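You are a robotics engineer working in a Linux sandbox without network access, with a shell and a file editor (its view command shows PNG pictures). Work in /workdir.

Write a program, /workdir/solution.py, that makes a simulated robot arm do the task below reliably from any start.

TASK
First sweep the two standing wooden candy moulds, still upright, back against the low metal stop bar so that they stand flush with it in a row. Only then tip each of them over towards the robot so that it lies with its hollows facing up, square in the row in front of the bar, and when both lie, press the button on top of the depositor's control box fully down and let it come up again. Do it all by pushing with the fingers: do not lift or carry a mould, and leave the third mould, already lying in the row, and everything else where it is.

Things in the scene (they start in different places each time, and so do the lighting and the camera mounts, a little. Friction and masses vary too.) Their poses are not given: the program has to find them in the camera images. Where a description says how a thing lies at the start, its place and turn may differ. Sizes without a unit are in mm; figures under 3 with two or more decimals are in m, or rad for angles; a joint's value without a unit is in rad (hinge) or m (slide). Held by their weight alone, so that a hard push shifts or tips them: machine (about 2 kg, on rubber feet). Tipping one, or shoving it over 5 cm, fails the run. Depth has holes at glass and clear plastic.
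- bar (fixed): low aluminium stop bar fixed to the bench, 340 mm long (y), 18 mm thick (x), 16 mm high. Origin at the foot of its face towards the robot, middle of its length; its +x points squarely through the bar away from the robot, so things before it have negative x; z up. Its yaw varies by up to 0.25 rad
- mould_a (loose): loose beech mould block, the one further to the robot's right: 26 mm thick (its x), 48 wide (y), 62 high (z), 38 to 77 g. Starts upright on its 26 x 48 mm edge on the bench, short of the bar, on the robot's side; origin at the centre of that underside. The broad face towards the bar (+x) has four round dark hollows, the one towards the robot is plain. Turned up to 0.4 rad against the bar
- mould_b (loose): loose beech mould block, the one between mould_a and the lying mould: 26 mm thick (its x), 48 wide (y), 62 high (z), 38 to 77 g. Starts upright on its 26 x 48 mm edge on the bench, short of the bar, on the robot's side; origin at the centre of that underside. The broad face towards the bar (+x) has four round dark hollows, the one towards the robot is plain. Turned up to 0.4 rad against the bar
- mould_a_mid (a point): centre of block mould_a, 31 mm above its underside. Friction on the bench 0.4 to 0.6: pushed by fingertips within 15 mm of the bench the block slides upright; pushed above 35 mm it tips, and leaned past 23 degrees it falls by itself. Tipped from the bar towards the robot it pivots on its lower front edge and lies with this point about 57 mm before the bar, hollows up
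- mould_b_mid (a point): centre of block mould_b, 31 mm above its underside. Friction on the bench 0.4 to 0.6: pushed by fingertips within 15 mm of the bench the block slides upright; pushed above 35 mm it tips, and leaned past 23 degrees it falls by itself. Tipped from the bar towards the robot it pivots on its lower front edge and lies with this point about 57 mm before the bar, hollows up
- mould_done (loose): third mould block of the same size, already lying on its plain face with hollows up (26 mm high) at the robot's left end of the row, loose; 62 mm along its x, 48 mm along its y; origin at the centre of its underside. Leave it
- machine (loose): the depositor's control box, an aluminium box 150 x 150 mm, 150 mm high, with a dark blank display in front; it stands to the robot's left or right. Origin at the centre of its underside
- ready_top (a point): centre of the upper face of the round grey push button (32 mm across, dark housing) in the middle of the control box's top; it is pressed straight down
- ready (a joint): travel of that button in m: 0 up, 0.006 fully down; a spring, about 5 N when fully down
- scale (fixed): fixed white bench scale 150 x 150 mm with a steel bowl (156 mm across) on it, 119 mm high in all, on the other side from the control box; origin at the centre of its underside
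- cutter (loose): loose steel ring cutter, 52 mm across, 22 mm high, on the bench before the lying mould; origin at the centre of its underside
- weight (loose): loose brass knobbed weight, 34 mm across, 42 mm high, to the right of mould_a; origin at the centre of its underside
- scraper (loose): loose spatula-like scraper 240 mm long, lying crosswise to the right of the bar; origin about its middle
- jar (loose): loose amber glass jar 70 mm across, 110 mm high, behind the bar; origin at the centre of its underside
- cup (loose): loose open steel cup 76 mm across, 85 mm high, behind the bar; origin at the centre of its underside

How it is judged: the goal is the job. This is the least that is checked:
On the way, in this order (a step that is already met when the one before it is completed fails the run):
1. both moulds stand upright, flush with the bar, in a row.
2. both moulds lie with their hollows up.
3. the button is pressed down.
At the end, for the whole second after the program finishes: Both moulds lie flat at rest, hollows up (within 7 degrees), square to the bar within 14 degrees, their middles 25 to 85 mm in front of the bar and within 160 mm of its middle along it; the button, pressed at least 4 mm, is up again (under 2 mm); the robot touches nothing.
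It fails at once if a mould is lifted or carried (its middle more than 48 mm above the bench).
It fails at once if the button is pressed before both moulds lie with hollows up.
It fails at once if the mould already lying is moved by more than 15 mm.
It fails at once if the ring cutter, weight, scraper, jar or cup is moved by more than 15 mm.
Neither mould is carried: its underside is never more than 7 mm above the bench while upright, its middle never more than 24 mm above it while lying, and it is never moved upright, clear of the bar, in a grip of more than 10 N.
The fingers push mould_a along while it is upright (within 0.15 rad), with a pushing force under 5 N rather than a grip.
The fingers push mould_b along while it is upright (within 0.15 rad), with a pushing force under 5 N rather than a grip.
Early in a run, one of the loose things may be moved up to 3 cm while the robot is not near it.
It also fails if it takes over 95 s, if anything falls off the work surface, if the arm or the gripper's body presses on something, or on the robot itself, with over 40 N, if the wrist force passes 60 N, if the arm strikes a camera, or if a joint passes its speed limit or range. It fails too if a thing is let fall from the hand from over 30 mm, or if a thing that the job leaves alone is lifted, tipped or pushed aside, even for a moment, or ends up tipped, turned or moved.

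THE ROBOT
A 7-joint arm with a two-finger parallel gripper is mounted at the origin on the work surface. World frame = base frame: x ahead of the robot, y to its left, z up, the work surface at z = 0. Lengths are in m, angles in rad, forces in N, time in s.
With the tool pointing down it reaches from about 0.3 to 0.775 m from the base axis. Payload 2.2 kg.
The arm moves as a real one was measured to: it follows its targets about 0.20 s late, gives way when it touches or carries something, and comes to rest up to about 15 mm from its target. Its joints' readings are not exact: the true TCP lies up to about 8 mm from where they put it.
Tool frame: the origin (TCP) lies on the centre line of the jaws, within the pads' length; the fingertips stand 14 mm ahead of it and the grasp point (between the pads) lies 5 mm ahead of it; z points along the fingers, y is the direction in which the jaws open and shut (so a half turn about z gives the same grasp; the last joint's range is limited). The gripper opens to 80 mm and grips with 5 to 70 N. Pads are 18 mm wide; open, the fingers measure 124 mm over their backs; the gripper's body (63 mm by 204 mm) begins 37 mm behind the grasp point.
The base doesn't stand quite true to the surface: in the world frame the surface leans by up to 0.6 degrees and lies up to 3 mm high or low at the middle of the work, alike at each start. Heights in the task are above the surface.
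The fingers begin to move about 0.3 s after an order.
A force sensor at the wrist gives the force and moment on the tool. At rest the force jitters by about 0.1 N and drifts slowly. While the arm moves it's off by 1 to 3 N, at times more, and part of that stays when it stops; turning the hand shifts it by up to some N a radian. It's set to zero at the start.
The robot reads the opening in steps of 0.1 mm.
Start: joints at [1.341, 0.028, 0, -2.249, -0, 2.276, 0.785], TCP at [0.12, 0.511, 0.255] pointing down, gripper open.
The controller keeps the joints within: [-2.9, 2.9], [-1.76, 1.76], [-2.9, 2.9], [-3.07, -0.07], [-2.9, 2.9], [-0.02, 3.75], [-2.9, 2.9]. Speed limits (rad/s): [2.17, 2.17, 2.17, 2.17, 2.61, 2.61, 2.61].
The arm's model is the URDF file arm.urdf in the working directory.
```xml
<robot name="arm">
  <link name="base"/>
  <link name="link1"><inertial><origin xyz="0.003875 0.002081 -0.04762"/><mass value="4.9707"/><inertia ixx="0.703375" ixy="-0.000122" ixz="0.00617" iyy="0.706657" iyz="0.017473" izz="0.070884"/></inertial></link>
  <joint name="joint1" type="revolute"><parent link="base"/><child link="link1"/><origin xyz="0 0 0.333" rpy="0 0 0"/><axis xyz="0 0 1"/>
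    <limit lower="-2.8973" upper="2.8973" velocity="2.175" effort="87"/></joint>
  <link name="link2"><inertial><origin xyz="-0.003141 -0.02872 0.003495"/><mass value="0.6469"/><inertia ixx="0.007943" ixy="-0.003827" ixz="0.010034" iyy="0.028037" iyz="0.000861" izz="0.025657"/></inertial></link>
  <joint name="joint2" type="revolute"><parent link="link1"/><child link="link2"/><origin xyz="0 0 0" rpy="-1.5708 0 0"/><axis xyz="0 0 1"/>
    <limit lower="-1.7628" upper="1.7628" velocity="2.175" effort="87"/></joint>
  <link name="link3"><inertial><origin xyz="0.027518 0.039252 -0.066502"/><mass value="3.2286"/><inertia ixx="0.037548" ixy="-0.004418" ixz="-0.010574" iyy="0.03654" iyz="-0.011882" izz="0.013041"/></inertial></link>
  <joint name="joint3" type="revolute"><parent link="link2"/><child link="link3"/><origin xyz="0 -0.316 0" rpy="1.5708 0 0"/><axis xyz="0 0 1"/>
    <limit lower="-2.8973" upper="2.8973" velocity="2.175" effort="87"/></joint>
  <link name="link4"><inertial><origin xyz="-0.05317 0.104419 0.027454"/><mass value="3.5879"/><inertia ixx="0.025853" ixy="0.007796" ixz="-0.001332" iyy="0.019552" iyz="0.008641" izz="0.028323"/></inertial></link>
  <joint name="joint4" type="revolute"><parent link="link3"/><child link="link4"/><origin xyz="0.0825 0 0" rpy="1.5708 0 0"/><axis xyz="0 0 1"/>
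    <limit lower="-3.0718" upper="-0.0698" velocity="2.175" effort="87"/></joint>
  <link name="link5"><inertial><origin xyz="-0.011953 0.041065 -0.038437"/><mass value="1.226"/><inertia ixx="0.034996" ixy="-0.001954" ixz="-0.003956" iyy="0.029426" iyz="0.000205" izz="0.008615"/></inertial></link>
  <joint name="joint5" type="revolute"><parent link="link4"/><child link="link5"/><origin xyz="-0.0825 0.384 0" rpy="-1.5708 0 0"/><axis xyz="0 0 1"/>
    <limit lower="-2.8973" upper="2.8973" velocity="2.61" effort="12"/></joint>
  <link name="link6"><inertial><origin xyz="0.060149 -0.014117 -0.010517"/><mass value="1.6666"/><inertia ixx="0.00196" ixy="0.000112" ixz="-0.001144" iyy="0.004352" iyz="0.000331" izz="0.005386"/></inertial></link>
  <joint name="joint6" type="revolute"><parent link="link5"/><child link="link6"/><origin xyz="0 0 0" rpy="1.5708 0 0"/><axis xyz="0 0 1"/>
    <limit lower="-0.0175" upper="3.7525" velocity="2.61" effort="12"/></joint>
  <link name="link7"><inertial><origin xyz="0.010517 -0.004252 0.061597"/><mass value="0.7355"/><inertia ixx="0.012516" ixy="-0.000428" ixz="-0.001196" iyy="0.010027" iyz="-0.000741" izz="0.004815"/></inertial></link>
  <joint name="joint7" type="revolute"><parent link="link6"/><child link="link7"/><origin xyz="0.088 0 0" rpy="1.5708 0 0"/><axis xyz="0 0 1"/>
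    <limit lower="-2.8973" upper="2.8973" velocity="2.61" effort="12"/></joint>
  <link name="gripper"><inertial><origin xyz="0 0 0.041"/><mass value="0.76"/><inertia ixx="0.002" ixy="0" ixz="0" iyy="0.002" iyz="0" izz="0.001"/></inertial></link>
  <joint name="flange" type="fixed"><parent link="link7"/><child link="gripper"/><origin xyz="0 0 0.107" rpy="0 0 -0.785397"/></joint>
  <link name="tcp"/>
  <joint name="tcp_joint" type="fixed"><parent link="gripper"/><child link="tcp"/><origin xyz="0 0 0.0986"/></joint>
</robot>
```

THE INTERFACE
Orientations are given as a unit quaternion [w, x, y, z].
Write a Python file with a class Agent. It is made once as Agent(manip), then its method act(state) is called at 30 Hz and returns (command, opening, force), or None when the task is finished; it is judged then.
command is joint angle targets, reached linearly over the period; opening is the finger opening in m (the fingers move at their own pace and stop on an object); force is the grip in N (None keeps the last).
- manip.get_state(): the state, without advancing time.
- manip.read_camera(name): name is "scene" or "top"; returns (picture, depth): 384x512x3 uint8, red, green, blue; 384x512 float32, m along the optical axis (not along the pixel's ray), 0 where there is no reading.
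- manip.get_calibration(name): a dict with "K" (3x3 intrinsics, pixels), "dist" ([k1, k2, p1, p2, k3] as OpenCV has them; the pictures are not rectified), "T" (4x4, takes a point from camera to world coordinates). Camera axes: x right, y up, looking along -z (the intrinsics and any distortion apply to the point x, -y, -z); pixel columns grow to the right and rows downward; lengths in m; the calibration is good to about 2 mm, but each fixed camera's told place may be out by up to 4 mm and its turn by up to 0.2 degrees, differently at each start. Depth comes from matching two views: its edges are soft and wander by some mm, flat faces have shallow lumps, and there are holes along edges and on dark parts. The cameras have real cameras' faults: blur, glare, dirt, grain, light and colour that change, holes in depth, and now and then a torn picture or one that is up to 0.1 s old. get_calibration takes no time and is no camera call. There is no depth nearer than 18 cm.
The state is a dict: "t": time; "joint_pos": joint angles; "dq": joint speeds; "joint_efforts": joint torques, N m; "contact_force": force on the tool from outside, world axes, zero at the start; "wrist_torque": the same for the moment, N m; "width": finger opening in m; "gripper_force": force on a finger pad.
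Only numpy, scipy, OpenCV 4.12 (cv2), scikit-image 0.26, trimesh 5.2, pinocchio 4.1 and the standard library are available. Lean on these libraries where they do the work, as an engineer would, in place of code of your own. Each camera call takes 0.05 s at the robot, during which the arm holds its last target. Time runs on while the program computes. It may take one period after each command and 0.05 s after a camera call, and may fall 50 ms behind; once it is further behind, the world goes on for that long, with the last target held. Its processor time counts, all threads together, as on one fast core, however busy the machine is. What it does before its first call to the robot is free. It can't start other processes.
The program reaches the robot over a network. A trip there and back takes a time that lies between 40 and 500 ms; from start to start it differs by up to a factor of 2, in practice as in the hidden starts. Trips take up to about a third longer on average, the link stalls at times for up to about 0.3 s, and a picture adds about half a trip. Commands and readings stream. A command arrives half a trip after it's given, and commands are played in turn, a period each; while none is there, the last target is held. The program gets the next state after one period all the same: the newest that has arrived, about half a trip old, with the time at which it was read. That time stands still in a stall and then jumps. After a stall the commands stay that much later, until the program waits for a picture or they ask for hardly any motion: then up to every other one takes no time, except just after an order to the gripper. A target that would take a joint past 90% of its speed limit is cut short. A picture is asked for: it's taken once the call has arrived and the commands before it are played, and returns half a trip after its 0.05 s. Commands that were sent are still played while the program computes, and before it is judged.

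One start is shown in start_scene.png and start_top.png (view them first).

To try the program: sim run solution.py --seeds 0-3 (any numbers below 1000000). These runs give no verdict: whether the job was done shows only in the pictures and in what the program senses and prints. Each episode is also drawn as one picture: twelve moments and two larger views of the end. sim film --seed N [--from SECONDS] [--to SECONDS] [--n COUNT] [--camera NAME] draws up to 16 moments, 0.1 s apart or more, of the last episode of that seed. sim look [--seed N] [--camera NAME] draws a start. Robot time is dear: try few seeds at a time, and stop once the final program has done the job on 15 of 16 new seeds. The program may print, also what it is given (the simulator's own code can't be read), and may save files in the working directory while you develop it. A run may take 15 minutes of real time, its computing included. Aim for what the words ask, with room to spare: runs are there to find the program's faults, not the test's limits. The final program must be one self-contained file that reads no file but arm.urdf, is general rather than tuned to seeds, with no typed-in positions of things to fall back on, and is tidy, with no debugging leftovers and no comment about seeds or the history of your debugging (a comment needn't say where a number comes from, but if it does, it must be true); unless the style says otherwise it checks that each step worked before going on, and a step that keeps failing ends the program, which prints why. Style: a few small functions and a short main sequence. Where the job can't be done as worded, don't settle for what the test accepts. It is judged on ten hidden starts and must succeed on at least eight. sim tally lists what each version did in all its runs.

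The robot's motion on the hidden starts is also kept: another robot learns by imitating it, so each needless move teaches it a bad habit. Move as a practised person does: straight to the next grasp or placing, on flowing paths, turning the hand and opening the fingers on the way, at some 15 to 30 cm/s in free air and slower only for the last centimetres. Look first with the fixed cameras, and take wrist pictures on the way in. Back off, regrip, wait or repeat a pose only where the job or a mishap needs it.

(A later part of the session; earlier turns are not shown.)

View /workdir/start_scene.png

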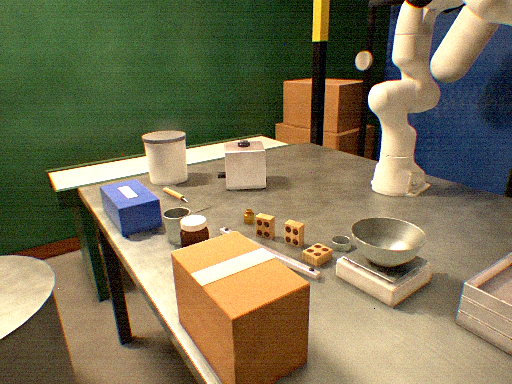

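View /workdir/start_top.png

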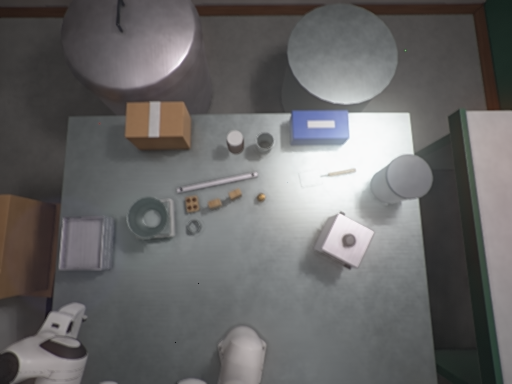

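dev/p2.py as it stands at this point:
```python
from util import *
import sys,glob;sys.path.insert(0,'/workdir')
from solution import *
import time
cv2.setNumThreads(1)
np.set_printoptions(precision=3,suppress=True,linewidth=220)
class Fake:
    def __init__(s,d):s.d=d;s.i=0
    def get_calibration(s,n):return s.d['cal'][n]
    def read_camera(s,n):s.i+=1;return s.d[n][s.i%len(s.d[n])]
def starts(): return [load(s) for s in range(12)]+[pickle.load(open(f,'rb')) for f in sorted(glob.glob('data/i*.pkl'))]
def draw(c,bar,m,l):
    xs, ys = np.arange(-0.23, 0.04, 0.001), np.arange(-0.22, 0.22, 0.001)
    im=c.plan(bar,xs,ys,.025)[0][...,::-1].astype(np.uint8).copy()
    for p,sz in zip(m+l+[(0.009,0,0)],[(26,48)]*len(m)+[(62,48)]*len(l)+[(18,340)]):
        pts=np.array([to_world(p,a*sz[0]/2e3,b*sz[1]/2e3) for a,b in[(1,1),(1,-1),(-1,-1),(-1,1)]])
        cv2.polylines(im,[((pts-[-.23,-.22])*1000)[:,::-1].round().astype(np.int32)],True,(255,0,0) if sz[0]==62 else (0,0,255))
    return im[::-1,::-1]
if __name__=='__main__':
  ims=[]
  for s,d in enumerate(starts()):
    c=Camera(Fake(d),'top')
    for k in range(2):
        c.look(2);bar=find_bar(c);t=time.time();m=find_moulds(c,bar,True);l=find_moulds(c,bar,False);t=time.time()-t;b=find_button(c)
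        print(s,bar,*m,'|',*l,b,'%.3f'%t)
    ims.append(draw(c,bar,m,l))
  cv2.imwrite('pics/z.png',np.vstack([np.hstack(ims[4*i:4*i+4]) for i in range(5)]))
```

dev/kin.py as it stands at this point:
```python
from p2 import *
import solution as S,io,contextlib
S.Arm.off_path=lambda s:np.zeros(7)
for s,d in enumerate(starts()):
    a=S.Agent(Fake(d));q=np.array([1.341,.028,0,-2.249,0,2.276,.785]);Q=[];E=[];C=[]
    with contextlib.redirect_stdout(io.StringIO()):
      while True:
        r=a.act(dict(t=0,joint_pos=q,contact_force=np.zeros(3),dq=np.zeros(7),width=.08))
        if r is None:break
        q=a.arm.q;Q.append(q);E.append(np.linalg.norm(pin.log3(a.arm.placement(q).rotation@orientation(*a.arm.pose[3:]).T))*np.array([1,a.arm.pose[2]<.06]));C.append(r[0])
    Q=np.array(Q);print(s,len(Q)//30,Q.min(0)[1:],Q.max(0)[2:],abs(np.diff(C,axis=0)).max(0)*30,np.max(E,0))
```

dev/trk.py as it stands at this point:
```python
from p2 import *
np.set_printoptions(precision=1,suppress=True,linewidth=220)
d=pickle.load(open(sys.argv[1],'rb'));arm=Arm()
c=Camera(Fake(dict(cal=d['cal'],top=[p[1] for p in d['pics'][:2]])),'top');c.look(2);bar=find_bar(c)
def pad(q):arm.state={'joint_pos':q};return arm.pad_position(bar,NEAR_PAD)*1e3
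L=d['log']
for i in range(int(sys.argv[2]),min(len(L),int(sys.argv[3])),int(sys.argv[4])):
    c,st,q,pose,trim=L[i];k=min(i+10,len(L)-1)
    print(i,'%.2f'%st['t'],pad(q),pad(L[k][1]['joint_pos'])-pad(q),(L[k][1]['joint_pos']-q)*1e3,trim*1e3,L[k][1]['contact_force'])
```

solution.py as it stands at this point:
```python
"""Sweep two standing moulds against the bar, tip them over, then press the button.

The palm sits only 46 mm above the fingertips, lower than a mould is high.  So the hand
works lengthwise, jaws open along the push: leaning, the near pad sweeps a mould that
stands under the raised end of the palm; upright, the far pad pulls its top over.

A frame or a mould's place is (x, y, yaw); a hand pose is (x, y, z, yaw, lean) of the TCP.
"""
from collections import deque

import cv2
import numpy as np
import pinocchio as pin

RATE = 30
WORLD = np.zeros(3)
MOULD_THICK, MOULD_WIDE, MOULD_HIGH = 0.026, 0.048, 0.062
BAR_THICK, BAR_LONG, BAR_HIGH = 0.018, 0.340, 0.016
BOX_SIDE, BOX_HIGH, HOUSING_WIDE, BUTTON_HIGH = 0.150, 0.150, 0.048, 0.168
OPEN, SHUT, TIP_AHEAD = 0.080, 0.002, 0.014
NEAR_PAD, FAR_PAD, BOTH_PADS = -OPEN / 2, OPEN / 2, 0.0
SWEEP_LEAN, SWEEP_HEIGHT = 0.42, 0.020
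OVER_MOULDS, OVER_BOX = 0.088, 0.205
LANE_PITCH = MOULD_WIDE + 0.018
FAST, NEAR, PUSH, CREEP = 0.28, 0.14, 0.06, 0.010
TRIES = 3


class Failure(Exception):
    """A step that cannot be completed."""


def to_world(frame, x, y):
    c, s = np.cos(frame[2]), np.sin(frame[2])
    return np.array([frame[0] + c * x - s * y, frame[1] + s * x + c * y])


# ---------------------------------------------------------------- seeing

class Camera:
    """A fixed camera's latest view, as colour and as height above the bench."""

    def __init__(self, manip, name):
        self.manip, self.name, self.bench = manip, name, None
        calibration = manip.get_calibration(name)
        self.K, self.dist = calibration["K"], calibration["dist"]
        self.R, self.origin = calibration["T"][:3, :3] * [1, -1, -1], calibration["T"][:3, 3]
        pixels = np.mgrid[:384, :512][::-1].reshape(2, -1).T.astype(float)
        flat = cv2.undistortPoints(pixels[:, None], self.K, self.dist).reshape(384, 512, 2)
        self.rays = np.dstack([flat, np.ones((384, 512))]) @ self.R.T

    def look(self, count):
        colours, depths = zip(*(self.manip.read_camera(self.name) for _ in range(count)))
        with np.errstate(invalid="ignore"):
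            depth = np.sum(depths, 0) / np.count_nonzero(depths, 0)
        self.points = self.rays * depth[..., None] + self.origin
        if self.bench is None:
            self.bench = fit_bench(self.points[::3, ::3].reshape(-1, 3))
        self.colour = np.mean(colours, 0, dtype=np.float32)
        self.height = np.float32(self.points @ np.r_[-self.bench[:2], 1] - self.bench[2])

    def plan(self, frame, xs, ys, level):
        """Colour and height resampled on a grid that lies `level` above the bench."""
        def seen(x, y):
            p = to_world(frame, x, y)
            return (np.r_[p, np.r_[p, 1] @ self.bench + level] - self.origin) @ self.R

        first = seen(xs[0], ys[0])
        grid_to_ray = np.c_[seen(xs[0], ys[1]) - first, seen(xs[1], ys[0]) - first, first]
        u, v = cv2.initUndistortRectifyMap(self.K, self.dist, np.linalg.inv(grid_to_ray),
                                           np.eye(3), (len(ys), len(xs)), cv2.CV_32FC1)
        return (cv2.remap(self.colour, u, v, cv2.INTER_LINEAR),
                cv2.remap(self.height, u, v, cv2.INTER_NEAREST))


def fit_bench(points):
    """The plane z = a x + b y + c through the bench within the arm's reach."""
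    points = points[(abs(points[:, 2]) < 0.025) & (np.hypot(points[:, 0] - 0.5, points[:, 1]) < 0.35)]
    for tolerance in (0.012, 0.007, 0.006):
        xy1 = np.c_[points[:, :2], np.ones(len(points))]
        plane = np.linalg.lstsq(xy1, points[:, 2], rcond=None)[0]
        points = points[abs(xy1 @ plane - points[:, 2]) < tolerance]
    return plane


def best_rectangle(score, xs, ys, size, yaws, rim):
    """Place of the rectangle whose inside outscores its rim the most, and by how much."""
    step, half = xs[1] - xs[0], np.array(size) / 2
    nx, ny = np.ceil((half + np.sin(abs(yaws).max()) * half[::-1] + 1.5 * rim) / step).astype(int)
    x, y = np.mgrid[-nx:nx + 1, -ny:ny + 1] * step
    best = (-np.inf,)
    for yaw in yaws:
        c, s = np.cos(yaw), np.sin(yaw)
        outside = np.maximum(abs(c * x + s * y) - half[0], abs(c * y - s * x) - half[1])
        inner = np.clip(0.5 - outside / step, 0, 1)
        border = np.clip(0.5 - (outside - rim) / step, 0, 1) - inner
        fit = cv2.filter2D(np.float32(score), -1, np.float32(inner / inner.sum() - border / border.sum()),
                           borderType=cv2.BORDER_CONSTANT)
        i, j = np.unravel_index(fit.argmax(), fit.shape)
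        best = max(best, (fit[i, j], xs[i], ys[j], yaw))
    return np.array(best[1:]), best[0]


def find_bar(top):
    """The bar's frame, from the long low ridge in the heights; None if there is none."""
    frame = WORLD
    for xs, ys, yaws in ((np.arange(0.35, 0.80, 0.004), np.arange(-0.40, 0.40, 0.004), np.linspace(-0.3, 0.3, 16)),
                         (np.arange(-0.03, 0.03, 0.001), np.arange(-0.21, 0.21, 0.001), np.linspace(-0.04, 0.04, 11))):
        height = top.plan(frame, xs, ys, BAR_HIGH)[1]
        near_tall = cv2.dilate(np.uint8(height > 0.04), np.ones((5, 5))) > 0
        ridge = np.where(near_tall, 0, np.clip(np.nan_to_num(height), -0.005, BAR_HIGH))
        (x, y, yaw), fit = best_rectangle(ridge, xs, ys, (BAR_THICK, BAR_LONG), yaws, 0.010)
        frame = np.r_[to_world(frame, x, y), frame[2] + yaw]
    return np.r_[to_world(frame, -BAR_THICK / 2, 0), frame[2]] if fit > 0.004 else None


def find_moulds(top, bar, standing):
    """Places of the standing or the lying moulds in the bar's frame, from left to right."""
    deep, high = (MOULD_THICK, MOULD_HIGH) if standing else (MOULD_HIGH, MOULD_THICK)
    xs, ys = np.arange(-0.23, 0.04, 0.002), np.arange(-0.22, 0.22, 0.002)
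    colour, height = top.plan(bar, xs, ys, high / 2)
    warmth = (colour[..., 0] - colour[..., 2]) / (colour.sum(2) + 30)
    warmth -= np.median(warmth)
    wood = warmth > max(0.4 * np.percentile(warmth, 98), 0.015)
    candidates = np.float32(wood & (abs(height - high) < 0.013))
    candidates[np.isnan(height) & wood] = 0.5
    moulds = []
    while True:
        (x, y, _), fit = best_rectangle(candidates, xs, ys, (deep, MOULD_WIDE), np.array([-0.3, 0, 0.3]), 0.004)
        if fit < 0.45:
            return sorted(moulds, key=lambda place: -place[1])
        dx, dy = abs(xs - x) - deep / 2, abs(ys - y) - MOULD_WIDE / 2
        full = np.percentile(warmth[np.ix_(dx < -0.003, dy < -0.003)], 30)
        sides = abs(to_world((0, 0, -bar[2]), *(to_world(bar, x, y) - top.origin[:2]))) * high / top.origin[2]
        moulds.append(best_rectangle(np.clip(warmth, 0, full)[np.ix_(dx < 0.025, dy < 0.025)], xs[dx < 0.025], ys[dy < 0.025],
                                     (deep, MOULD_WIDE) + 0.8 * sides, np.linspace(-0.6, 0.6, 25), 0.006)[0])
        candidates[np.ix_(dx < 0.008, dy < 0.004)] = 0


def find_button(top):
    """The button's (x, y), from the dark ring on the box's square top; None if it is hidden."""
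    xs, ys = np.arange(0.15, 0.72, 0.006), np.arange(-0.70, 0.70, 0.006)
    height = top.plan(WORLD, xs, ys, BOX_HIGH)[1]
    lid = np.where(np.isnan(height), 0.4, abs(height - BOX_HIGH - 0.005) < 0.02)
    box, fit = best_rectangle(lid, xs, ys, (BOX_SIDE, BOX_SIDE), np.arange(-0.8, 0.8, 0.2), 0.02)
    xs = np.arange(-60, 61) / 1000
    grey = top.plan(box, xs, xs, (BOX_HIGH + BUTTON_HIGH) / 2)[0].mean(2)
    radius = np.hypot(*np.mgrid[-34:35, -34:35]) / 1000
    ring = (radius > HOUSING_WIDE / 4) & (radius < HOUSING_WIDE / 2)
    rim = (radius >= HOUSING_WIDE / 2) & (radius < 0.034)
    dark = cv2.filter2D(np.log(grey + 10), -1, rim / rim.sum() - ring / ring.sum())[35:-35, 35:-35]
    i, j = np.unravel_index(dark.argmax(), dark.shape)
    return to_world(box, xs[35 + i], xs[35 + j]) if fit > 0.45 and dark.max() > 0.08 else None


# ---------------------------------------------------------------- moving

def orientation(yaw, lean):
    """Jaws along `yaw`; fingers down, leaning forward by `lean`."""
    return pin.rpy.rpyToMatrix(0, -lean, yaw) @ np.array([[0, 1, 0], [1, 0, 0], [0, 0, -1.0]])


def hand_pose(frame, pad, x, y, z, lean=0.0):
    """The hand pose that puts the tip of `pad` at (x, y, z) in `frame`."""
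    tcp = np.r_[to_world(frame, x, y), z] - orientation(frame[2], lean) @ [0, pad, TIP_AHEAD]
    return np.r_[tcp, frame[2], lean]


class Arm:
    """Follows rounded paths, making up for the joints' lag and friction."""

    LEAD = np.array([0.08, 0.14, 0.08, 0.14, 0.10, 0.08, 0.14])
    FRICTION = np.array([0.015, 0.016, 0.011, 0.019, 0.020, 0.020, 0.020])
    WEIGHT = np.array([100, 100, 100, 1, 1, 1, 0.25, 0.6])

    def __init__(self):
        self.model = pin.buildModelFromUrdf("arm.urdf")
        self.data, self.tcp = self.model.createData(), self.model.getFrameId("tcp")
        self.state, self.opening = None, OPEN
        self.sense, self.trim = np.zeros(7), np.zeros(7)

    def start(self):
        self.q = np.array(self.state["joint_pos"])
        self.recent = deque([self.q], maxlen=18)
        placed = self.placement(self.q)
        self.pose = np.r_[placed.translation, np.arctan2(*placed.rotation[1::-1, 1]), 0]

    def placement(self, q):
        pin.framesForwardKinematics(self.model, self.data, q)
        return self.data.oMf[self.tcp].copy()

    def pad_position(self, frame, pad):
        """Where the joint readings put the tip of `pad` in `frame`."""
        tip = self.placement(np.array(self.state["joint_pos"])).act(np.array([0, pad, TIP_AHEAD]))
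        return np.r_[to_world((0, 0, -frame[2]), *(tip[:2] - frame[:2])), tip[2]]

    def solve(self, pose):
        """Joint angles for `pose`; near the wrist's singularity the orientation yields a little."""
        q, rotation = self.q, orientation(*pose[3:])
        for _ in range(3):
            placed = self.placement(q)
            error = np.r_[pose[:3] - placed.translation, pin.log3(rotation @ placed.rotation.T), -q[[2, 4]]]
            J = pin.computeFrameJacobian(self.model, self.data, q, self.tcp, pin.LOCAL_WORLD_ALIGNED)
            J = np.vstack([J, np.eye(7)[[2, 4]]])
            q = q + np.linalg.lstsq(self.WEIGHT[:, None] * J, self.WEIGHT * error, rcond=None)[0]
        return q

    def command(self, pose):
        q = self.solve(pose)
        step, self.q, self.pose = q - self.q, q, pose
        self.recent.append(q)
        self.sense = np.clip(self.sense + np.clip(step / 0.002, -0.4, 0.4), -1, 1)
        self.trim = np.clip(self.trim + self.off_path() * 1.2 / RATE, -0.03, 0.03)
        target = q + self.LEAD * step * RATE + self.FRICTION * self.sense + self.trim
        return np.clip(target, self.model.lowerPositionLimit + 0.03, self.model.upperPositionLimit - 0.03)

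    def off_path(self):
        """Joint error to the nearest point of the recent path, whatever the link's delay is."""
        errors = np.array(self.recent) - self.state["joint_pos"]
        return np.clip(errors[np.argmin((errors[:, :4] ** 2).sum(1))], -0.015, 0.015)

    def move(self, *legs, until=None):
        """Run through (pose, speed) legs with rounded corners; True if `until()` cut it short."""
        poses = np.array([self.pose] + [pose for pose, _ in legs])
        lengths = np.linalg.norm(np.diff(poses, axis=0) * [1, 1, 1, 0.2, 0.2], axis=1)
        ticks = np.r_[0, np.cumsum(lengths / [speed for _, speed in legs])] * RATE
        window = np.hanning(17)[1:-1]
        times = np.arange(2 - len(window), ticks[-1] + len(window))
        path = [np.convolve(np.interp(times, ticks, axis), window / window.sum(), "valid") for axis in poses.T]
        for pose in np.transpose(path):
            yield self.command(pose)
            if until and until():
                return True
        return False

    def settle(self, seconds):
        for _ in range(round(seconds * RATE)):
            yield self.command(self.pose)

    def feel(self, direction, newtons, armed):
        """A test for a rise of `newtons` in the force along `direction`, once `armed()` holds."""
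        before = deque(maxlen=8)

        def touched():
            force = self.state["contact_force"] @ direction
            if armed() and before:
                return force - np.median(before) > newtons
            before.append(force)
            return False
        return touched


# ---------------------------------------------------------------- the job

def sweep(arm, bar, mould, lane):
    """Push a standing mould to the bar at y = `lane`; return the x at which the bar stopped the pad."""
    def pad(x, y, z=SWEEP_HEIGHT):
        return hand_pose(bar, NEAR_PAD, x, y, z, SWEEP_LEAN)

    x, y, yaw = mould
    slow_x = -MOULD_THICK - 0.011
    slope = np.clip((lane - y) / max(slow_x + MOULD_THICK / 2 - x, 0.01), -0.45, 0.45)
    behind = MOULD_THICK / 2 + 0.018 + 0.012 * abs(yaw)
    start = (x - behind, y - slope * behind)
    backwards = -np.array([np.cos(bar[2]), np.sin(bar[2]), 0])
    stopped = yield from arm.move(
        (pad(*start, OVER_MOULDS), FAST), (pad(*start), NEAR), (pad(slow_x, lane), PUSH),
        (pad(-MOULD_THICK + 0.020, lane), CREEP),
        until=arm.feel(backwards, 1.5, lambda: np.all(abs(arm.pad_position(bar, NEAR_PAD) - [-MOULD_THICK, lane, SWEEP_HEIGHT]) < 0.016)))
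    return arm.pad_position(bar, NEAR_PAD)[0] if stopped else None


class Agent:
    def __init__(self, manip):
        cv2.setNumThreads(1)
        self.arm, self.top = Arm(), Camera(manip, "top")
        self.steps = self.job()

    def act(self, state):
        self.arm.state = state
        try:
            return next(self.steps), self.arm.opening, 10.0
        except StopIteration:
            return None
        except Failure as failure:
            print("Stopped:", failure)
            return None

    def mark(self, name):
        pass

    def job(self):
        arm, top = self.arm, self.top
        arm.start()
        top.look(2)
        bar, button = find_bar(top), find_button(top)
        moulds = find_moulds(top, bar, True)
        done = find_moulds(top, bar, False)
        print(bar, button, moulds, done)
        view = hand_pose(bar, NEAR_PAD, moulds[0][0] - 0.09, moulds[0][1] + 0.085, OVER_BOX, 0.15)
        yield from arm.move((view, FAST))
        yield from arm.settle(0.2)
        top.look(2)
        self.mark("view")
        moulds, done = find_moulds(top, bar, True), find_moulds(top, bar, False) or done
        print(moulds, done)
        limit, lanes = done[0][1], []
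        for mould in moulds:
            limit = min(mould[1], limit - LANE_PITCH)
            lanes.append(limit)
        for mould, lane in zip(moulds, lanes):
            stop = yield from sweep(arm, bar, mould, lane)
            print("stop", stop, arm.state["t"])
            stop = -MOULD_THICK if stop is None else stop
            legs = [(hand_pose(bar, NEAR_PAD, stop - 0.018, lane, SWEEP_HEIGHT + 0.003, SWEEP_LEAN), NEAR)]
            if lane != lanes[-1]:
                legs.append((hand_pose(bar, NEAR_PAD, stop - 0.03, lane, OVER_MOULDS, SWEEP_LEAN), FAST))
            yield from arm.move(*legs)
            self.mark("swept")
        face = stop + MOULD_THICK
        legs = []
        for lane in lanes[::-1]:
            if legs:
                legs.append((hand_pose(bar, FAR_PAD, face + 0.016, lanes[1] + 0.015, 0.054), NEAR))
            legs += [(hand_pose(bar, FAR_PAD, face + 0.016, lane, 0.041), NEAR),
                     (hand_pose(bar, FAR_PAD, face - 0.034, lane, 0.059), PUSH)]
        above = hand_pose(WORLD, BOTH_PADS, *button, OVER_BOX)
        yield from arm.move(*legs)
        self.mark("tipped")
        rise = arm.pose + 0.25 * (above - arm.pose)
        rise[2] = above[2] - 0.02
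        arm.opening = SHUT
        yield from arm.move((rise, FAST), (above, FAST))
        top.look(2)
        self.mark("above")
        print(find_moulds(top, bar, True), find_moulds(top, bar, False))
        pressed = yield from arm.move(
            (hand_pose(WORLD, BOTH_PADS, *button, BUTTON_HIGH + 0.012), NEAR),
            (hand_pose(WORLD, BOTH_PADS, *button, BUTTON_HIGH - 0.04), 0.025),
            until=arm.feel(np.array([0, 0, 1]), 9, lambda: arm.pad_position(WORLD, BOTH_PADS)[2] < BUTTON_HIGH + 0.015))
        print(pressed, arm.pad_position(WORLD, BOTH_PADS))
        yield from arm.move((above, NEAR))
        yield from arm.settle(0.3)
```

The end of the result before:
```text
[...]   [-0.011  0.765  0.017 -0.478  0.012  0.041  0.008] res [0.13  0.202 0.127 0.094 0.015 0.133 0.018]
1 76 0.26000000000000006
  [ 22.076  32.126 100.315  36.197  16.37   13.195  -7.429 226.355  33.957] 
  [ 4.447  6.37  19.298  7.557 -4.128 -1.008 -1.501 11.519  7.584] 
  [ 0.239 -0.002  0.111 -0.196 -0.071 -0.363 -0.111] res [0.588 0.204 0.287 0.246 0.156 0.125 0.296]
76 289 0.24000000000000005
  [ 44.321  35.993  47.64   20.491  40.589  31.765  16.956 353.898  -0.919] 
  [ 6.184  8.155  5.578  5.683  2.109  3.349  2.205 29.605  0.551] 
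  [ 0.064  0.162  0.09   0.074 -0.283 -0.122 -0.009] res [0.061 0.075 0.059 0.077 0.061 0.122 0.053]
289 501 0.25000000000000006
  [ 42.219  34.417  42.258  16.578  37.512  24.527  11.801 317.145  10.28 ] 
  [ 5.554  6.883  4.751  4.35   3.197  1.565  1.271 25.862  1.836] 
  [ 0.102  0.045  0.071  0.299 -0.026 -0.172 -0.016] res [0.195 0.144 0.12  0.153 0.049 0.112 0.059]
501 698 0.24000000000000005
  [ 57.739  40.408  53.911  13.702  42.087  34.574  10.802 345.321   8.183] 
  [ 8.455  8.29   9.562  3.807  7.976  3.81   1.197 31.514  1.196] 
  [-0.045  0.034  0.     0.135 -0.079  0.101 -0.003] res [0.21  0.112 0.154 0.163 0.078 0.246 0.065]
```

```bash
cd /workdir; cat > dev/dyn2.py <<'E'
from p2 import *
from scipy.signal import savgol_filter
arm=Arm();M,D=arm.model,arm.data
XX=[];YY=[]
for f in sorted(glob.glob('data/r*.pkl'))[-int(sys.argv[1]):]:
  L=pickle.load(open(f,'rb'))['log']
  C=np.array([l[0] for l in L]);g=lambda k:np.array([l[1][k] for l in L]);Q,V,F,t,E=map(g,('joint_pos','dq','contact_force','t','joint_efforts'))
  _,u=np.unique(t,return_index=True);tt=np.arange(t[0],t[-1],1/60)
  Vi=np.array([np.interp(tt,t[u],V[u,j]) for j in range(7)]).T;Ai=savgol_filter(Vi,11,2,deriv=1,delta=1/60,axis=0);A=np.array([np.interp(t,tt,Ai[:,j]) for j in range(7)]).T
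  R=np.array([pin.rnea(M,D,q,v,a).copy() for q,v,a in zip(Q,V,A)]);G=np.array([pin.computeGeneralizedGravity(M,D,q).copy() for q in Q])
  bad=(np.convolve(np.r_[0,np.diff(t)]>.1,np.ones(9),'same')>0)|(np.linalg.norm(F,axis=1)>3)
  o=[]
  for j in range(7):
    ok=~bad&(abs(V[:,j])>.015);X=np.c_[A[:,j],V[:,j],np.sign(V[:,j]),np.ones(len(t))][ok];y=(E-R)[ok,j];c=np.linalg.lstsq(X,y,rcond=None)[0];o.append(np.r_[c,np.std(X@c-y)])
  print(f);print(np.array(o).T)
  if len(sys.argv)>2:
    for j in range(7):
      y=(E-R)[:,j];ed=[-2,-.3,-.1,-.04,-.015,-.005,.005,.015,.04,.1,.3,2];print(j,np.array([np.median(y[~bad&(V[:,j]>a)&(V[:,j]<b)]) for a,b in zip(ed,ed[1:])]))
  Js=np.array([pin.computeFrameJacobian(M,D,q,arm.tcp,pin.LOCAL_WORLD_ALIGNED).copy() for q in Q])
  cut=np.r_[0,np.where(np.diff(t)>.2)[0]+1,len(t)]
  for a,b in zip(cut,cut[1:]):
    if b-a<60:continue
    off=np.median(t[a:b]-np.arange(a,b)/30);res=[]
    s=np.arange(a+12,b);s=s[np.linalg.norm(F[s],axis=1)<3]
    for dl in np.arange(.12,.35,.01):
      Cd=np.array([np.interp(t[s],np.arange(len(t))/30+off+dl,C[:,j]) for j in range(7)]).T
      X=[]
      for k,i in enumerate(s):
        e=Cd[k]-Q[i];v=V[i];J=Js[i];A=J[:3].T@J[:3];B=J[3:].T@J[3:]
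        X.append(np.c_[np.diag(e),A@e,B@e,-np.diag(v),-A@v,-B@v])
      X=np.vstack(X);y=(E-G)[s].ravel();c=np.linalg.lstsq(X,y,rcond=None)[0];res.append((np.std(X@c-y),dl,X,y))
    r=min(res,key=lambda r:r[0]);print('seg',a,b,'%.3f %.2f'%r[:2])
    if r[0]<.115:XX.append(r[2]);YY.append(r[3])
X=np.vstack(XX);y=np.concatenate(YY);c=np.linalg.lstsq(X,y,rcond=None)[0];print(c[:9],c[9:],(X@c-y).reshape(-1,7).std(0))
E
python dev/dyn2.py 2 v 2>/dev/null
```

```text
data/r14438602494.pkl
[[ 0.264  0.248  0.16   0.202  0.114  0.022  0.046]
 [ 0.273  0.181  0.066  0.023 -0.01   0.118 -0.023]
 [ 0.754  1.062  0.618  0.846  0.881  0.549  0.406]
 [ 0.313 -0.866  0.193  0.77   0.035  0.059 -0.014]
 [ 0.117  0.378  0.142  0.275  0.041  0.089  0.03 ]]
0 [-0.605 -0.462 -0.456 -0.463 -0.401  0.133  1.058  1.069  1.071  1.168  0.95 ]
1 [-2.025 -1.941 -1.866 -1.872 -1.718 -0.577  0.165  0.157  0.226  0.169  0.296]
2 [-0.484 -0.528 -0.478 -0.341 -0.333  0.462  0.83   0.742  0.782  0.844  0.739]
3 [ 0.038 -0.093  0.001  0.001 -0.17   0.621  1.521  1.531  1.572  1.556  1.86 ]
4 [   nan -0.84  -0.829 -0.844 -0.863 -0.076  0.853  0.893  0.888  0.866  0.879]
5 [-0.582 -0.519 -0.496 -0.498 -0.491 -0.184  0.556  0.575  0.568  0.62   0.702]
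6 [-0.405 -0.445 -0.421 -0.415 -0.426 -0.309  0.38   0.39   0.392  0.396    nan]
seg 1 77 0.122 0.20
seg 77 293 0.115 0.21
seg 293 425 0.114 0.21
seg 425 615 0.130 0.26
data/r14440258264.pkl
[[ 0.332  0.274  0.159  0.213  0.115  0.022  0.044]
 [ 0.475  0.361 -0.329  0.009 -0.429  0.136  0.011]
 [ 0.705  1.107  0.667  0.838  0.887  0.549  0.39 ]
 [ 0.347 -1.021  0.275  0.868 -0.006  0.072 -0.013]
 [ 0.136  0.333  0.172  0.196  0.04   0.075  0.031]]
0 [-0.566 -0.816 -0.494 -0.345 -0.286  0.986  1.053  1.007  1.032  1.116    nan]
1 [-2.458 -2.215 -2.103 -2.107 -1.918 -0.717  0.079  0.073  0.094  0.063  0.14 ]
2 [   nan -0.359 -0.435 -0.32  -0.323 -0.034  1.204  0.913  0.852  0.857    nan]
3 [0.101 0.025 0.008 0.054 0.009 0.802 1.645 1.682 1.689 1.731 1.913]
4 [   nan -0.831 -0.831 -0.891 -0.865  0.474  0.853  0.845  0.862    nan    nan]
5 [-0.587 -0.463 -0.528 -0.477 -0.479 -0.076  0.571  0.62   0.602  0.652  0.728]
6 [-0.407 -0.412 -0.39  -0.4   -0.43  -0.205  0.367  0.359  0.365  0.389    nan]
seg 1 76 0.316 0.26
seg 76 289 0.099 0.24
seg 289 501 0.154 0.26
seg 501 698 0.170 0.24
[ 46.269  38.688  44.06   26.819  33.157  32.98   12.62  329.748  13.438] [ 6.572  8.34   4.357  7.015  1.868  3.687  1.627 24.667  2.422] [0.085 0.109 0.087 0.137 0.051 0.179 0.045]
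```

```bash
cd /workdir; python - <<'E'
s=open('solution.py').read()
a=s.index('    LEAD =');b=s.index('    WEIGHT')
s=s[:a]+'''    # The arm's impedance (per joint, and at the TCP) and its losses, fitted to logged motion.
    STIFFNESS, TCP_STIFFNESS = np.diag([43, 38, 50, 23, 37, 28, 12]), np.diag([350] * 3 + [12] * 3)
    DAMPING, TCP_DAMPING = np.diag([6.3, 8.3, 6, 6, 3.5, 3, 1.5]), np.diag([28] * 3 + [2] * 3)
    ROTOR_INERTIA = np.array([0.30, 0.26, 0.16, 0.20, 0.11, 0.02, 0.045])
    FRICTION = np.array([0.73, 1.05, 0.62, 0.82, 0.86, 0.54, 0.39])
    BIAS = np.array([0.33, -0.94, 0.23, 0.82, 0, 0.06, 0])
'''+s[b:]
a=s.index('    def command');b=s.index('    def off_path')
s=s[:a]+'''    def command(self, pose):
        """Joint targets that make the impedance controller supply the torque the path needs."""
        self.q, self.pose = self.solve(pose), pose
        self.recent.append(self.q)
        before, q, after = (self.recent[i] for i in (-3, -2, -1))
        speed, acceleration = (after - before) * RATE / 2, (after - 2 * q + before) * RATE ** 2
        self.sense = np.clip(self.sense + np.clip((after - q) / 0.0008, -0.5, 0.5), -1, 1)
        self.trim = np.clip(self.trim + self.off_path() * 1.2 / RATE, -0.02, 0.02)
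        J = pin.computeFrameJacobian(self.model, self.data, q, self.tcp, pin.LOCAL_WORLD_ALIGNED)
        torque = (pin.rnea(self.model, self.data, q, speed, acceleration) + self.ROTOR_INERTIA * acceleration
                  + (self.DAMPING + J.T @ self.TCP_DAMPING @ J) @ speed + self.FRICTION * self.sense + self.BIAS)
        target = q + np.linalg.solve(self.STIFFNESS + J.T @ self.TCP_STIFFNESS @ J, torque) + self.trim
        return np.clip(target, self.model.lowerPositionLimit + 0.03, self.model.upperPositionLimit - 0.03)

'''+s[b:]
s=s.replace('''        self.data, self.tcp =''','''        self.model.gravity.setZero()
        self.data, self.tcp =''').replace("deque([self.q], maxlen=18)","deque([self.q] * 2, maxlen=18)").replace("np.hanning(17)","np.hanning(19)")
open('solution.py','w').write(s)
E
sed -i 's/^arm=Arm();M,D=arm.model,arm.data/arm=Arm();M=pin.buildModelFromUrdf("arm.urdf");D=M.createData()/' dev/dyn2.py
python dev/kin.py | cut -c1-5,88-; mkdir -p data/old; mv data/r*.pkl data/old; cat solution.py dev/tail.py > dev/run.py; sim run dev/run.py --seeds 0-1;  python dev/trk.py $(ls data/r*.pkl | tail -1) 60 420 6
```

```text
0 27 0.997 0.835 1.147 0.893 0.678 1.435 0.717] [0.106 0.05 ]
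1 27 0.675 0.783 0.334 1.007 0.317 1.208 0.942] [0.031 0.025]
2 28 0.818 0.843 0.55  0.923 0.387 1.186 0.911] [0.072 0.051]
3 28 0.607 0.772 0.859 0.982 0.569 1.239 0.598] [0.089 0.055]
4 27 0.604 0.68  0.427 1.037 0.385 1.13  0.613] [0.044 0.035]
5 27 0.627 0.72  0.865 0.966 0.557 1.281 0.694] [0.092 0.053]
6 25 0.624 0.695 0.331 1.08  0.359 1.167 0.684] [0.031 0.02 ]
7 27 0.816 0.891 0.402 0.937 0.385 1.36  0.993] [0.031 0.024]
8 26 0.641 0.777 0.626 0.949 0.482 1.242 0.618] [0.069 0.04 ]
9 27 2.043 1.006 1.572 0.873 0.61  1.336 0.998] [0.095 0.052]
10 26[0.623 0.819 0.609 0.981 0.471 1.18  0.573] [0.075 0.047]
11 27[0.82  0.764 0.948 0.918 0.592 1.341 0.622] [0.095 0.05 ]
12 27[1.973 0.984 1.514 0.841 0.598 1.26  0.995] [0.097 0.054]
13 27[0.838 0.797 0.774 0.892 0.51  1.29  0.648] [0.072 0.036]
14 27[0.633 0.818 0.567 0.94  0.464 1.223 0.652] [0.063 0.038]
15 27[0.98  0.835 1.153 0.891 0.682 1.432 0.706] [0.107 0.051]
16 27[0.65  0.694 0.388 0.997 0.398 1.204 0.697] [0.039 0.022]
17 26[0.731 0.788 0.867 0.927 0.564 1.34  0.64 ] [0.078 0.037]
18 27[0.754 0.728 0.769 0.99  0.507 1.278 0.681] [0.072 0.037]
19 27[0.609 0.704 0.486 1.096 0.413 1.143 0.578] [0.051 0.038]
seed 0: ran (26.54 s, 0.35 s of it while the program computed)
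  peaks (forces smoothed over 0.04 s; joint_speed as a share of its limit): {'wrist_N': 9.47, 'joint_speed': 0.52}
  printed:
    [ 0.578 -0.035 -0.252] [ 0.42  -0.471] [array([-0.096,  0.05 , -0.4  ]), array([-0.072, -0.052,  0.2  ])] [array([-0.054,  0.116, -0.05 ])]
    [array([-0.096,  0.052, -0.4  ]), array([-0.074, -0.052,  0.2  ])] [array([-0.054,  0.114, -0.1  ])]
    stop -0.02518478058820861 8.35
    stop -0.025090386287274467 13.45
    [] [array([-0.054,  0.116,  0.   ]), array([-0.054,  0.08 ,  0.   ]), array([-0.056, -0.056, -0.05 ])]
    True [ 0.417 -0.474  0.169]
    /workdir/data/r14603025140.pkl
seed 1: ran (30.39 s, 0.24 s of it while the program computed)
  peaks (forces smoothed over 0.04 s; joint_speed as a share of its limit): {'wrist_N': 13.58, 'joint_speed': 0.45}
  printed:
    [0.659 0.125 0.22 ] [ 0.478 -0.467] [array([-0.092,  0.008,  0.15 ]), array([-0.112, -0.084,  0.1  ])] [array([-0.054,  0.124,  0.05 ])]
    [array([-0.094,  0.01 ,  0.05 ]), array([-0.11 , -0.084, -0.1  ])] [array([-0.054,  0.124,  0.05 ])]
    stop None 10.35
    stop -0.02590204023545658 16.5167
    [array([-0.04 , -0.094,  0.6  ])] [array([-0.056,  0.124,  0.05 ])]
    True [ 0.477 -0.465  0.169]
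    /workdir/data/r14606007050.pkl
seed 0 drawn, picture: /workdir/pics/film_27_0.png
seed 1 drawn, picture: /workdir/pics/film_27_1.png
2 run
60 2.58 [-194.5  110.4  206.6] [ 3.8 -7.  -1.8] [-11.2  13.   -2.5  12.5  -3.2  -5.7 -14.1] [-4.1  6.  -3.4  5.4 -0.4  1.5 -1. ] [1.3 0.  0. ]
66 2.77 [-182.7   94.   205.1] [ 1.8 -4.3 -0.9] [-4.6  5.5 -3.6  4.9 -3.9 -1.3 -3. ] [-4.3  5.1 -3.5  4.5  0.4  4.5 -2.8] [1.1 0.7 0.1]
72 2.98 [-182.    93.2  205.1] [ 2.7 -5.6 -0.5] [-6.6  5.5 -4.9  5.3  1.1  1.3 -6.5] [-5.3  5.  -3.5  4.5  1.8  6.9 -5.8] [0.7 1.3 0.2]
78 4.21 [-182.    93.1  204.9] [ 3.1 -5.6 -1. ] [-6.8  6.9 -4.9  5.4  1.2  3.7 -7. ] [-4.8  4.2 -2.7  3.8  2.7  7.4 -6.2] [0.6 1.5 0.7]
84 4.41 [-177.6   86.5  195.6] [ 5.9 -9.1 -8.7] [-13.1  22.6  -5.5  -3.4   2.7  45.9 -15.6] [-3.7  3.7 -1.6  2.1  2.4  9.3 -5.2] [0.7 1.8 1.8]
90 4.61 [-161.8   63.   162.3] [ 5.6 -8.5 -9.9] [-15.8  28.7  -0.3  -2.5   3.4  56.2 -16.2] [-2.7  3.2 -0.8  0.   2.1 11.8 -4.4] [-0.3  1.1  0.7]
96 4.82 [-141.7   33.4  120.3] [  4.1  -8.3 -10.7] [-20.1  33.9   5.2   0.2  -0.4  59.5 -14.5] [-1.7  2.6 -0.3 -1.3  1.7 12.7 -3.8] [ 0.3 -0.   1. ]
102 5.01 [-128.2   13.7   83. ] [ 1.2 -3.5 -7.8] [-6.4 24.1  0.1  3.2 -2.  31.5 -5.7] [-1.7  3.8 -0.3 -1.8  1.6 14.8 -4.3] [-0.5 -0.1  0.6]
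108 5.21 [-125.6   10.    53.3] [ 0.4 -1.7 -7.1] [-0.5 21.  -2.4  6.2 -1.5 17.4 -2.5] [-1.8  4.2  0.3 -1.1  2.  14.5 -4.3] [0.5 0.8 1.3]
114 5.42 [-123.9   10.    29.2] [ 1.9 -1.7 -4.3] [-1.  15.  -1.8 10.8 -1.3  4.4 -2.6] [-1.7  3.8  0.8 -0.5  2.5 12.5 -3.8] [-0.7  1.4  0.1]
120 5.61 [-115.7   10.    20.4] [ 3.8 -1.7 -1.1] [-1.4  9.1 -1.3 12.8 -1.3 -0.5 -2.6] [-1.6  4.7  1.4 -0.1  2.8 12.4 -3.3] [-0.6  0.9  0.5]
126 5.81 [-103.9   10.    20. ] [ 4.  -0.5 -1.5] [ 0.2 10.5 -0.8 14.5 -1.4 -1.8 -3. ] [-1.3  5.   1.8 -0.   3.1 12.5 -2.7] [-0.6  1.3  1.2]
132 6.01 [-91.9  10.   20. ] [ 3.7 -0.  -1.5] [ 0.6 10.  -0.4 14.2 -1.6 -3.  -3.4] [-0.9  4.5  2.1  0.1  3.4 11.2 -2. ] [-1.2  1.   0.5]
138 6.21 [-79.9  10.   20. ] [ 4.2  0.  -1.4] [ 0.2 10.5  0.1 16.4 -1.7 -5.4 -3.7] [-0.8  3.4  2.3  0.   3.8  9.7 -1.3] [-0.5  1.6  1.1]
144 6.40 [-67.9  10.   20. ] [ 4.2  0.3 -1.2] [-0.2 10.2  0.5 16.8 -1.6 -6.5  0.3] [-0.9  2.5  2.3 -0.   4.2  8.4 -0.5] [-0.2  1.   0.9]
150 6.61 [-55.9  10.   20. ] [ 3.3  0.6 -0.9] [-0.1  7.9  0.9 13.2  0.1 -5.3  2.6] [-0.8  1.7  2.3 -0.2  4.6  7.6  0.4] [-1.1  1.1  0.7]
156 6.82 [-44.3  10.   20. ] [ 3.2  0.7 -0.4] [-0.1  6.6  1.3 12.3  2.6 -5.2  2.4] [-0.7  0.9  2.1 -0.3  5.   7.   0.6] [-0.4  1.4  1. ]
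162 7.01 [-36.8  10.   20. ] [1.6 0.8 0.1] [-0.3  2.5  1.6  5.   3.6 -0.8  2.2] [-0.6  0.5  1.9 -0.3  5.   6.5 -0. ] [-0.6  0.9  0.9]
168 7.21 [-34.1  10.   20. ] [1.5 0.8 0.3] [-0.4  1.9  1.7  4.2  3.5 -0.2  2.1] [-0.6  0.3  1.5 -0.2  4.4  6.1 -0.6] [-0.9  0.9  1. ]
174 7.40 [-32.1  10.   20. ] [1.6 0.7 0.3] [-0.3  2.2  1.5  4.9  3.5 -0.8  2.1] [-0.5  0.2  1.2 -0.2  3.6  5.6 -1.1] [-0.5  0.6  1.2]
180 7.61 [-30.1  10.   20. ] [1.4 0.7 0.2] [-0.   2.   1.2  4.5  3.5 -1.   2. ] [-0.4  0.2  0.7 -0.3  2.7  5.2 -1.6] [-0.4  0.9  1.3]
186 7.82 [-28.1  10.   20. ] [1.3 0.7 0.3] [ 0.4  1.6  0.8  4.2  3.5 -1.5  2. ] [-0.3  0.2  0.4 -0.3  1.9  4.8 -2.1] [-0.5  1.   1.3]
192 8.01 [-26.1  10.   20. ] [1.2 0.6 0.4] [ 0.6  1.3  0.5  4.   3.5 -1.9  1.9] [-0.2  0.2  0.1 -0.4  1.   4.5 -2.6] [-0.4  0.8  1.1]
198 8.21 [-24.1  10.   20. ] [1.1 0.5 0.3] [ 0.7  1.4  0.2  3.9  3.5 -2.   1.9] [-0.3  0.2 -0.1 -0.4  0.2  4.3 -3. ] [-0.7  1.2  1. ]
204 8.41 [-22.1  10.   20. ] [1.1 0.4 0.2] [ 0.8  1.5  0.   3.9  3.5 -2.   1.8] [-0.4  0.4 -0.3 -0.4 -0.6  4.2 -3.5] [-0.6  0.9  0.9]
210 8.62 [-20.1  10.   20. ] [1.  0.4 0.1] [ 0.8  1.7 -0.1  4.   3.5 -2.   1.7] [-0.6  0.5 -0.3 -0.4 -1.5  4.2 -3.9] [-0.8  1.   1. ]
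216 8.81 [-18.1  10.   20. ] [1.  0.3 0. ] [ 0.8  1.9 -0.2  4.   3.5 -1.9  1.7] [-0.8  0.6 -0.3 -0.4 -2.3  4.2 -4.4] [-0.5  1.1  1.2]
222 9.02 [-16.1  10.   20. ] [ 0.9  0.2 -0. ] [ 0.8  1.9 -0.2  3.8  3.4 -1.7  1.6] [-0.9  0.6 -0.3 -0.4 -3.1  4.2 -4.8] [-0.5  1.   1.1]
228 9.22 [-14.1  10.   20. ] [ 1.   0.2 -0.1] [ 0.8  2.1 -0.3  4.2  3.4 -1.9  1.6] [-1.1  0.6 -0.3 -0.4 -4.   4.1 -5.2] [-0.4  1.2  1. ]
234 9.42 [-12.1  10.   20. ] [ 1.   0.2 -0.1] [ 0.8  2.2 -0.3  4.3  3.4 -1.9  1.5] [-1.3  0.6 -0.2 -0.4 -4.8  4.  -5.5] [-0.2  1.   1.4]
240 9.61 [-10.1  10.   20. ] [ 1.1  0.1 -0. ] [ 0.7  2.1 -0.4  4.3  3.4 -1.9  1.5] [-1.4  0.5 -0.2 -0.5 -5.6  4.  -5.9] [-0.5  1.   0.8]
246 9.81 [-8.1 10.  20. ] [ 1.1  0.1 -0. ] [ 0.7  2.2 -0.3  4.5  3.4 -2.   1.4] [-1.6  0.5 -0.1 -0.5 -6.5  3.9 -6.3] [-0.3  0.9  1.2]
252 10.01 [-6.5 10.  20. ] [0.8 0.2 0. ] [ 0.7  1.5 -0.3  3.   3.4 -1.1  1.4] [-1.8  0.4 -0.1 -0.5 -7.3  3.9 -6.6] [-0.3  0.8  1. ]
258 10.21 [-6. 10. 20.] [0.5 0.2 0. ] [ 0.7  0.9 -0.3  1.9  3.4 -0.4  1.3] [-1.9  0.4  0.  -0.5 -8.1  3.8 -7. ] [-0.3  0.9  0.9]
264 10.40 [-6.3 10.  20. ] [ 0.3  0.2 -0.2] [ 0.7  1.  -0.3  1.4  3.4 -0.4  1.4] [-2.1  0.3  0.1 -0.7 -8.9  3.7 -7.3] [0.6 1.2 0.9]
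270 10.62 [-14.8  10.   20.7] [-5.1  0.5 -0.2] [  1.3  -9.5  -0.6 -23.    3.4  17.5   1.6] [-2.2  0.1  0.2 -1.1 -9.7  3.8 -7.6] [0.5 1.7 1.1]
276 10.81 [-36.1  10.   29.9] [-4.2 -0.2  5.8] [  1.3 -22.1  -1.4 -24.8   3.5   7.8   2. ] [ -2.4  -0.1   0.2  -1.3 -10.5   3.7  -7.9] [-0.6  1.  -0.9]
282 11.01 [-51.1  10.   63.6] [-0.3 -0.7  8.3] [ -0.2 -20.5  -0.8 -10.3   3.3  -4.    1.9] [ -2.8  -0.3   0.4  -0.5 -11.4   1.9  -8.3] [-0.1  1.9  1.9]
288 11.21 [-55.7  10.   86.2] [ 1.3 -0.3  0.2] [-0.4  2.1  0.   4.1  3.1 -1.   1.7] [ -3.1   0.8   0.7   1.2 -12.2  -0.1  -8.8] [-0.1  0.9  0.8]
294 11.41 [-56.    9.9  88. ] [ 1.  -0.7 -1.6] [-1.6  5.7  0.6  4.5  3.1  1.7 -0.6] [ -3.2   1.3   1.    1.5 -13.   -1.5  -9.3] [0.1 1.6 0.9]
300 12.12 [-61.6   3.9  88. ] [-5.1 -6.9 -1.4] [-20.   -6.2   9.3 -17.2   2.7  10.4 -24.5] [ -3.1   1.9   1.    0.9 -13.7  -0.7  -9.7] [0.7 2.2 1.3]
306 12.32 [-88. -25.  88.] [-10.9 -12.5  -1.1] [-43.1 -15.1  20.9 -35.3   1.4  21.1 -40. ] [ -2.6   2.1   0.8   0.6 -14.5  -0.3  -9.3] [-0.1  0.7  2. ]
312 12.53 [-123.   -63.3   86.3] [-6.  -7.  -3.4] [-25.8   0.6  12.3 -14.5   1.2  13.1 -30.7] [ -2.2   1.    0.4  -0.1 -15.1  -0.5  -6.5] [-0.7  0.2  1.7]
318 12.72 [-140.7  -82.6   71.4] [-1.3 -1.5 -6.3] [ -1.8  15.5  -2.7   3.5 -12.6   6.  -11.1] [ -3.2  -0.6   0.4  -1.6 -15.4  -1.1  -3.9] [-0.8  0.9  1.9]
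324 12.93 [-142.2  -84.3   44.8] [-0.6 -0.1 -6. ] [ -0.7  15.6  -2.    7.3 -14.9  -0.6  -5.2] [ -2.8  -1.5   0.   -1.9 -15.5  -1.7  -0.6] [0.5 1.8 0.8]
330 13.12 [-138.8  -84.3   24.8] [ 1.3 -0.2 -1.7] [ -0.1   5.6  -1.6  10.  -14.  -13.4  -2.1] [ -3.1  -2.3   0.6  -2.4 -12.9  -0.7   1.5] [-0.6  0.4  0.5]
336 13.31 [-128.8  -84.3   20.2] [ 3.2 -0.5  0.8] [ -0.2   2.2  -1.4  11.5 -14.8 -12.5   2.1] [-2.8 -2.6  0.9 -2.9 -9.5  1.6  2.6] [0.2 1.  0.6]
342 13.52 [-116.8  -84.3   20.1] [ 2.9 -0.5  0.5] [ 0.1  2.8 -0.9 10.6 -7.9 -9.9  4.1] [-2.5 -2.6  1.1 -4.  -6.1  4.7  3.1] [-0.4  1.1  0.5]
348 13.72 [-104.8  -84.2   20.1] [ 2.7 -0.2  0.5] [ 0.9  2.6 -0.7  9.5 -3.4 -8.1  4.4] [-1.9 -2.1  1.2 -4.4 -2.6  6.5  3.1] [-0.6  0.4  1.7]
354 13.92 [-92.8 -84.2  20.1] [2.6 0.  0.4] [ 1.4  2.8 -0.6  9.  -1.  -7.   4. ] [-1.4 -1.8  1.2 -4.9 -0.5  7.8  2.2] [-0.7  0.5  2. ]
360 14.12 [-80.8 -84.2  20.1] [2.4 0.1 0.3] [ 1.5  3.1 -0.6  8.6  0.  -6.   3.3] [-1.1 -1.6  1.2 -5.2  0.5  8.7  1.3] [-1.4  1.5  0.9]
366 14.32 [-68.8 -84.2  20.1] [2.2 0.1 0.1] [ 1.5  3.4 -0.6  8.2  0.4 -5.2  2.5] [-1.1 -1.6  1.2 -5.8  0.8  9.5  0.5] [-0.7  0.7  1.3]
372 14.53 [-56.8 -84.2  20.1] [ 2.1  0.1 -0.1] [ 1.4  3.7 -0.5  8.   0.4 -4.6  1.8] [-1.1 -1.6  1.2 -6.2  0.8 10.  -0.2] [-0.7  1.1  1.8]
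378 14.72 [-45.  -84.2  20.1] [ 1.5  0.1 -0.2] [ 0.9  3.  -0.2  5.7  0.3 -2.5  1.2] [-1.2 -1.6  1.2 -6.4  0.8 10.3 -0.7] [-0.5  1.1  1. ]
384 14.92 [-37.2 -84.2  20.1] [-0.1  0.1 -0.1] [-0.3  0.1  0.4 -1.1  0.1  2.6  0.3] [-1.2 -1.8  1.2 -6.8  0.7 10.6 -1. ] [-0.4  1.   0.6]
390 15.12 [-34.3 -84.2  20.1] [-0.3  0.1 -0.1] [-0.5 -0.3  0.5 -2.4  0.   3.9  0. ] [-1.2 -1.8  1.1 -6.7  0.7 10.5 -1.2] [-0.5  0.9  0.9]
396 15.31 [-32.3 -84.2  20.1] [-0.3  0.1 -0.2] [-0.4 -0.2  0.4 -2.3 -0.   3.7 -0.1] [-1.2 -2.   1.  -6.8  0.6 10.1 -1.3] [-0.7  0.9  0.7]
402 15.52 [-30.3 -84.2  20.1] [-0.5  0.1 -0.2] [-0.5 -0.5  0.4 -2.8 -0.   3.8 -0.2] [-1.1 -2.2  1.  -6.7  0.6  9.4 -1.4] [-0.7  1.   0.9]
408 15.72 [-28.3 -84.2  20.1] [-0.7  0.1 -0.2] [-0.6 -0.9  0.4 -3.3 -0.1  3.4 -0.2] [-1.1 -2.3  0.9 -6.7  0.6  8.8 -1.4] [-0.7  0.6  0.5]
414 15.91 [-26.3 -84.2  20.1] [-1.1  0.2 -0.2] [-0.6 -1.4  0.5 -4.1 -0.   2.5 -0.1] [-1.1 -2.5  0.8 -6.6  0.6  8.2 -1.4] [-1.3  1.1  0.9]
```

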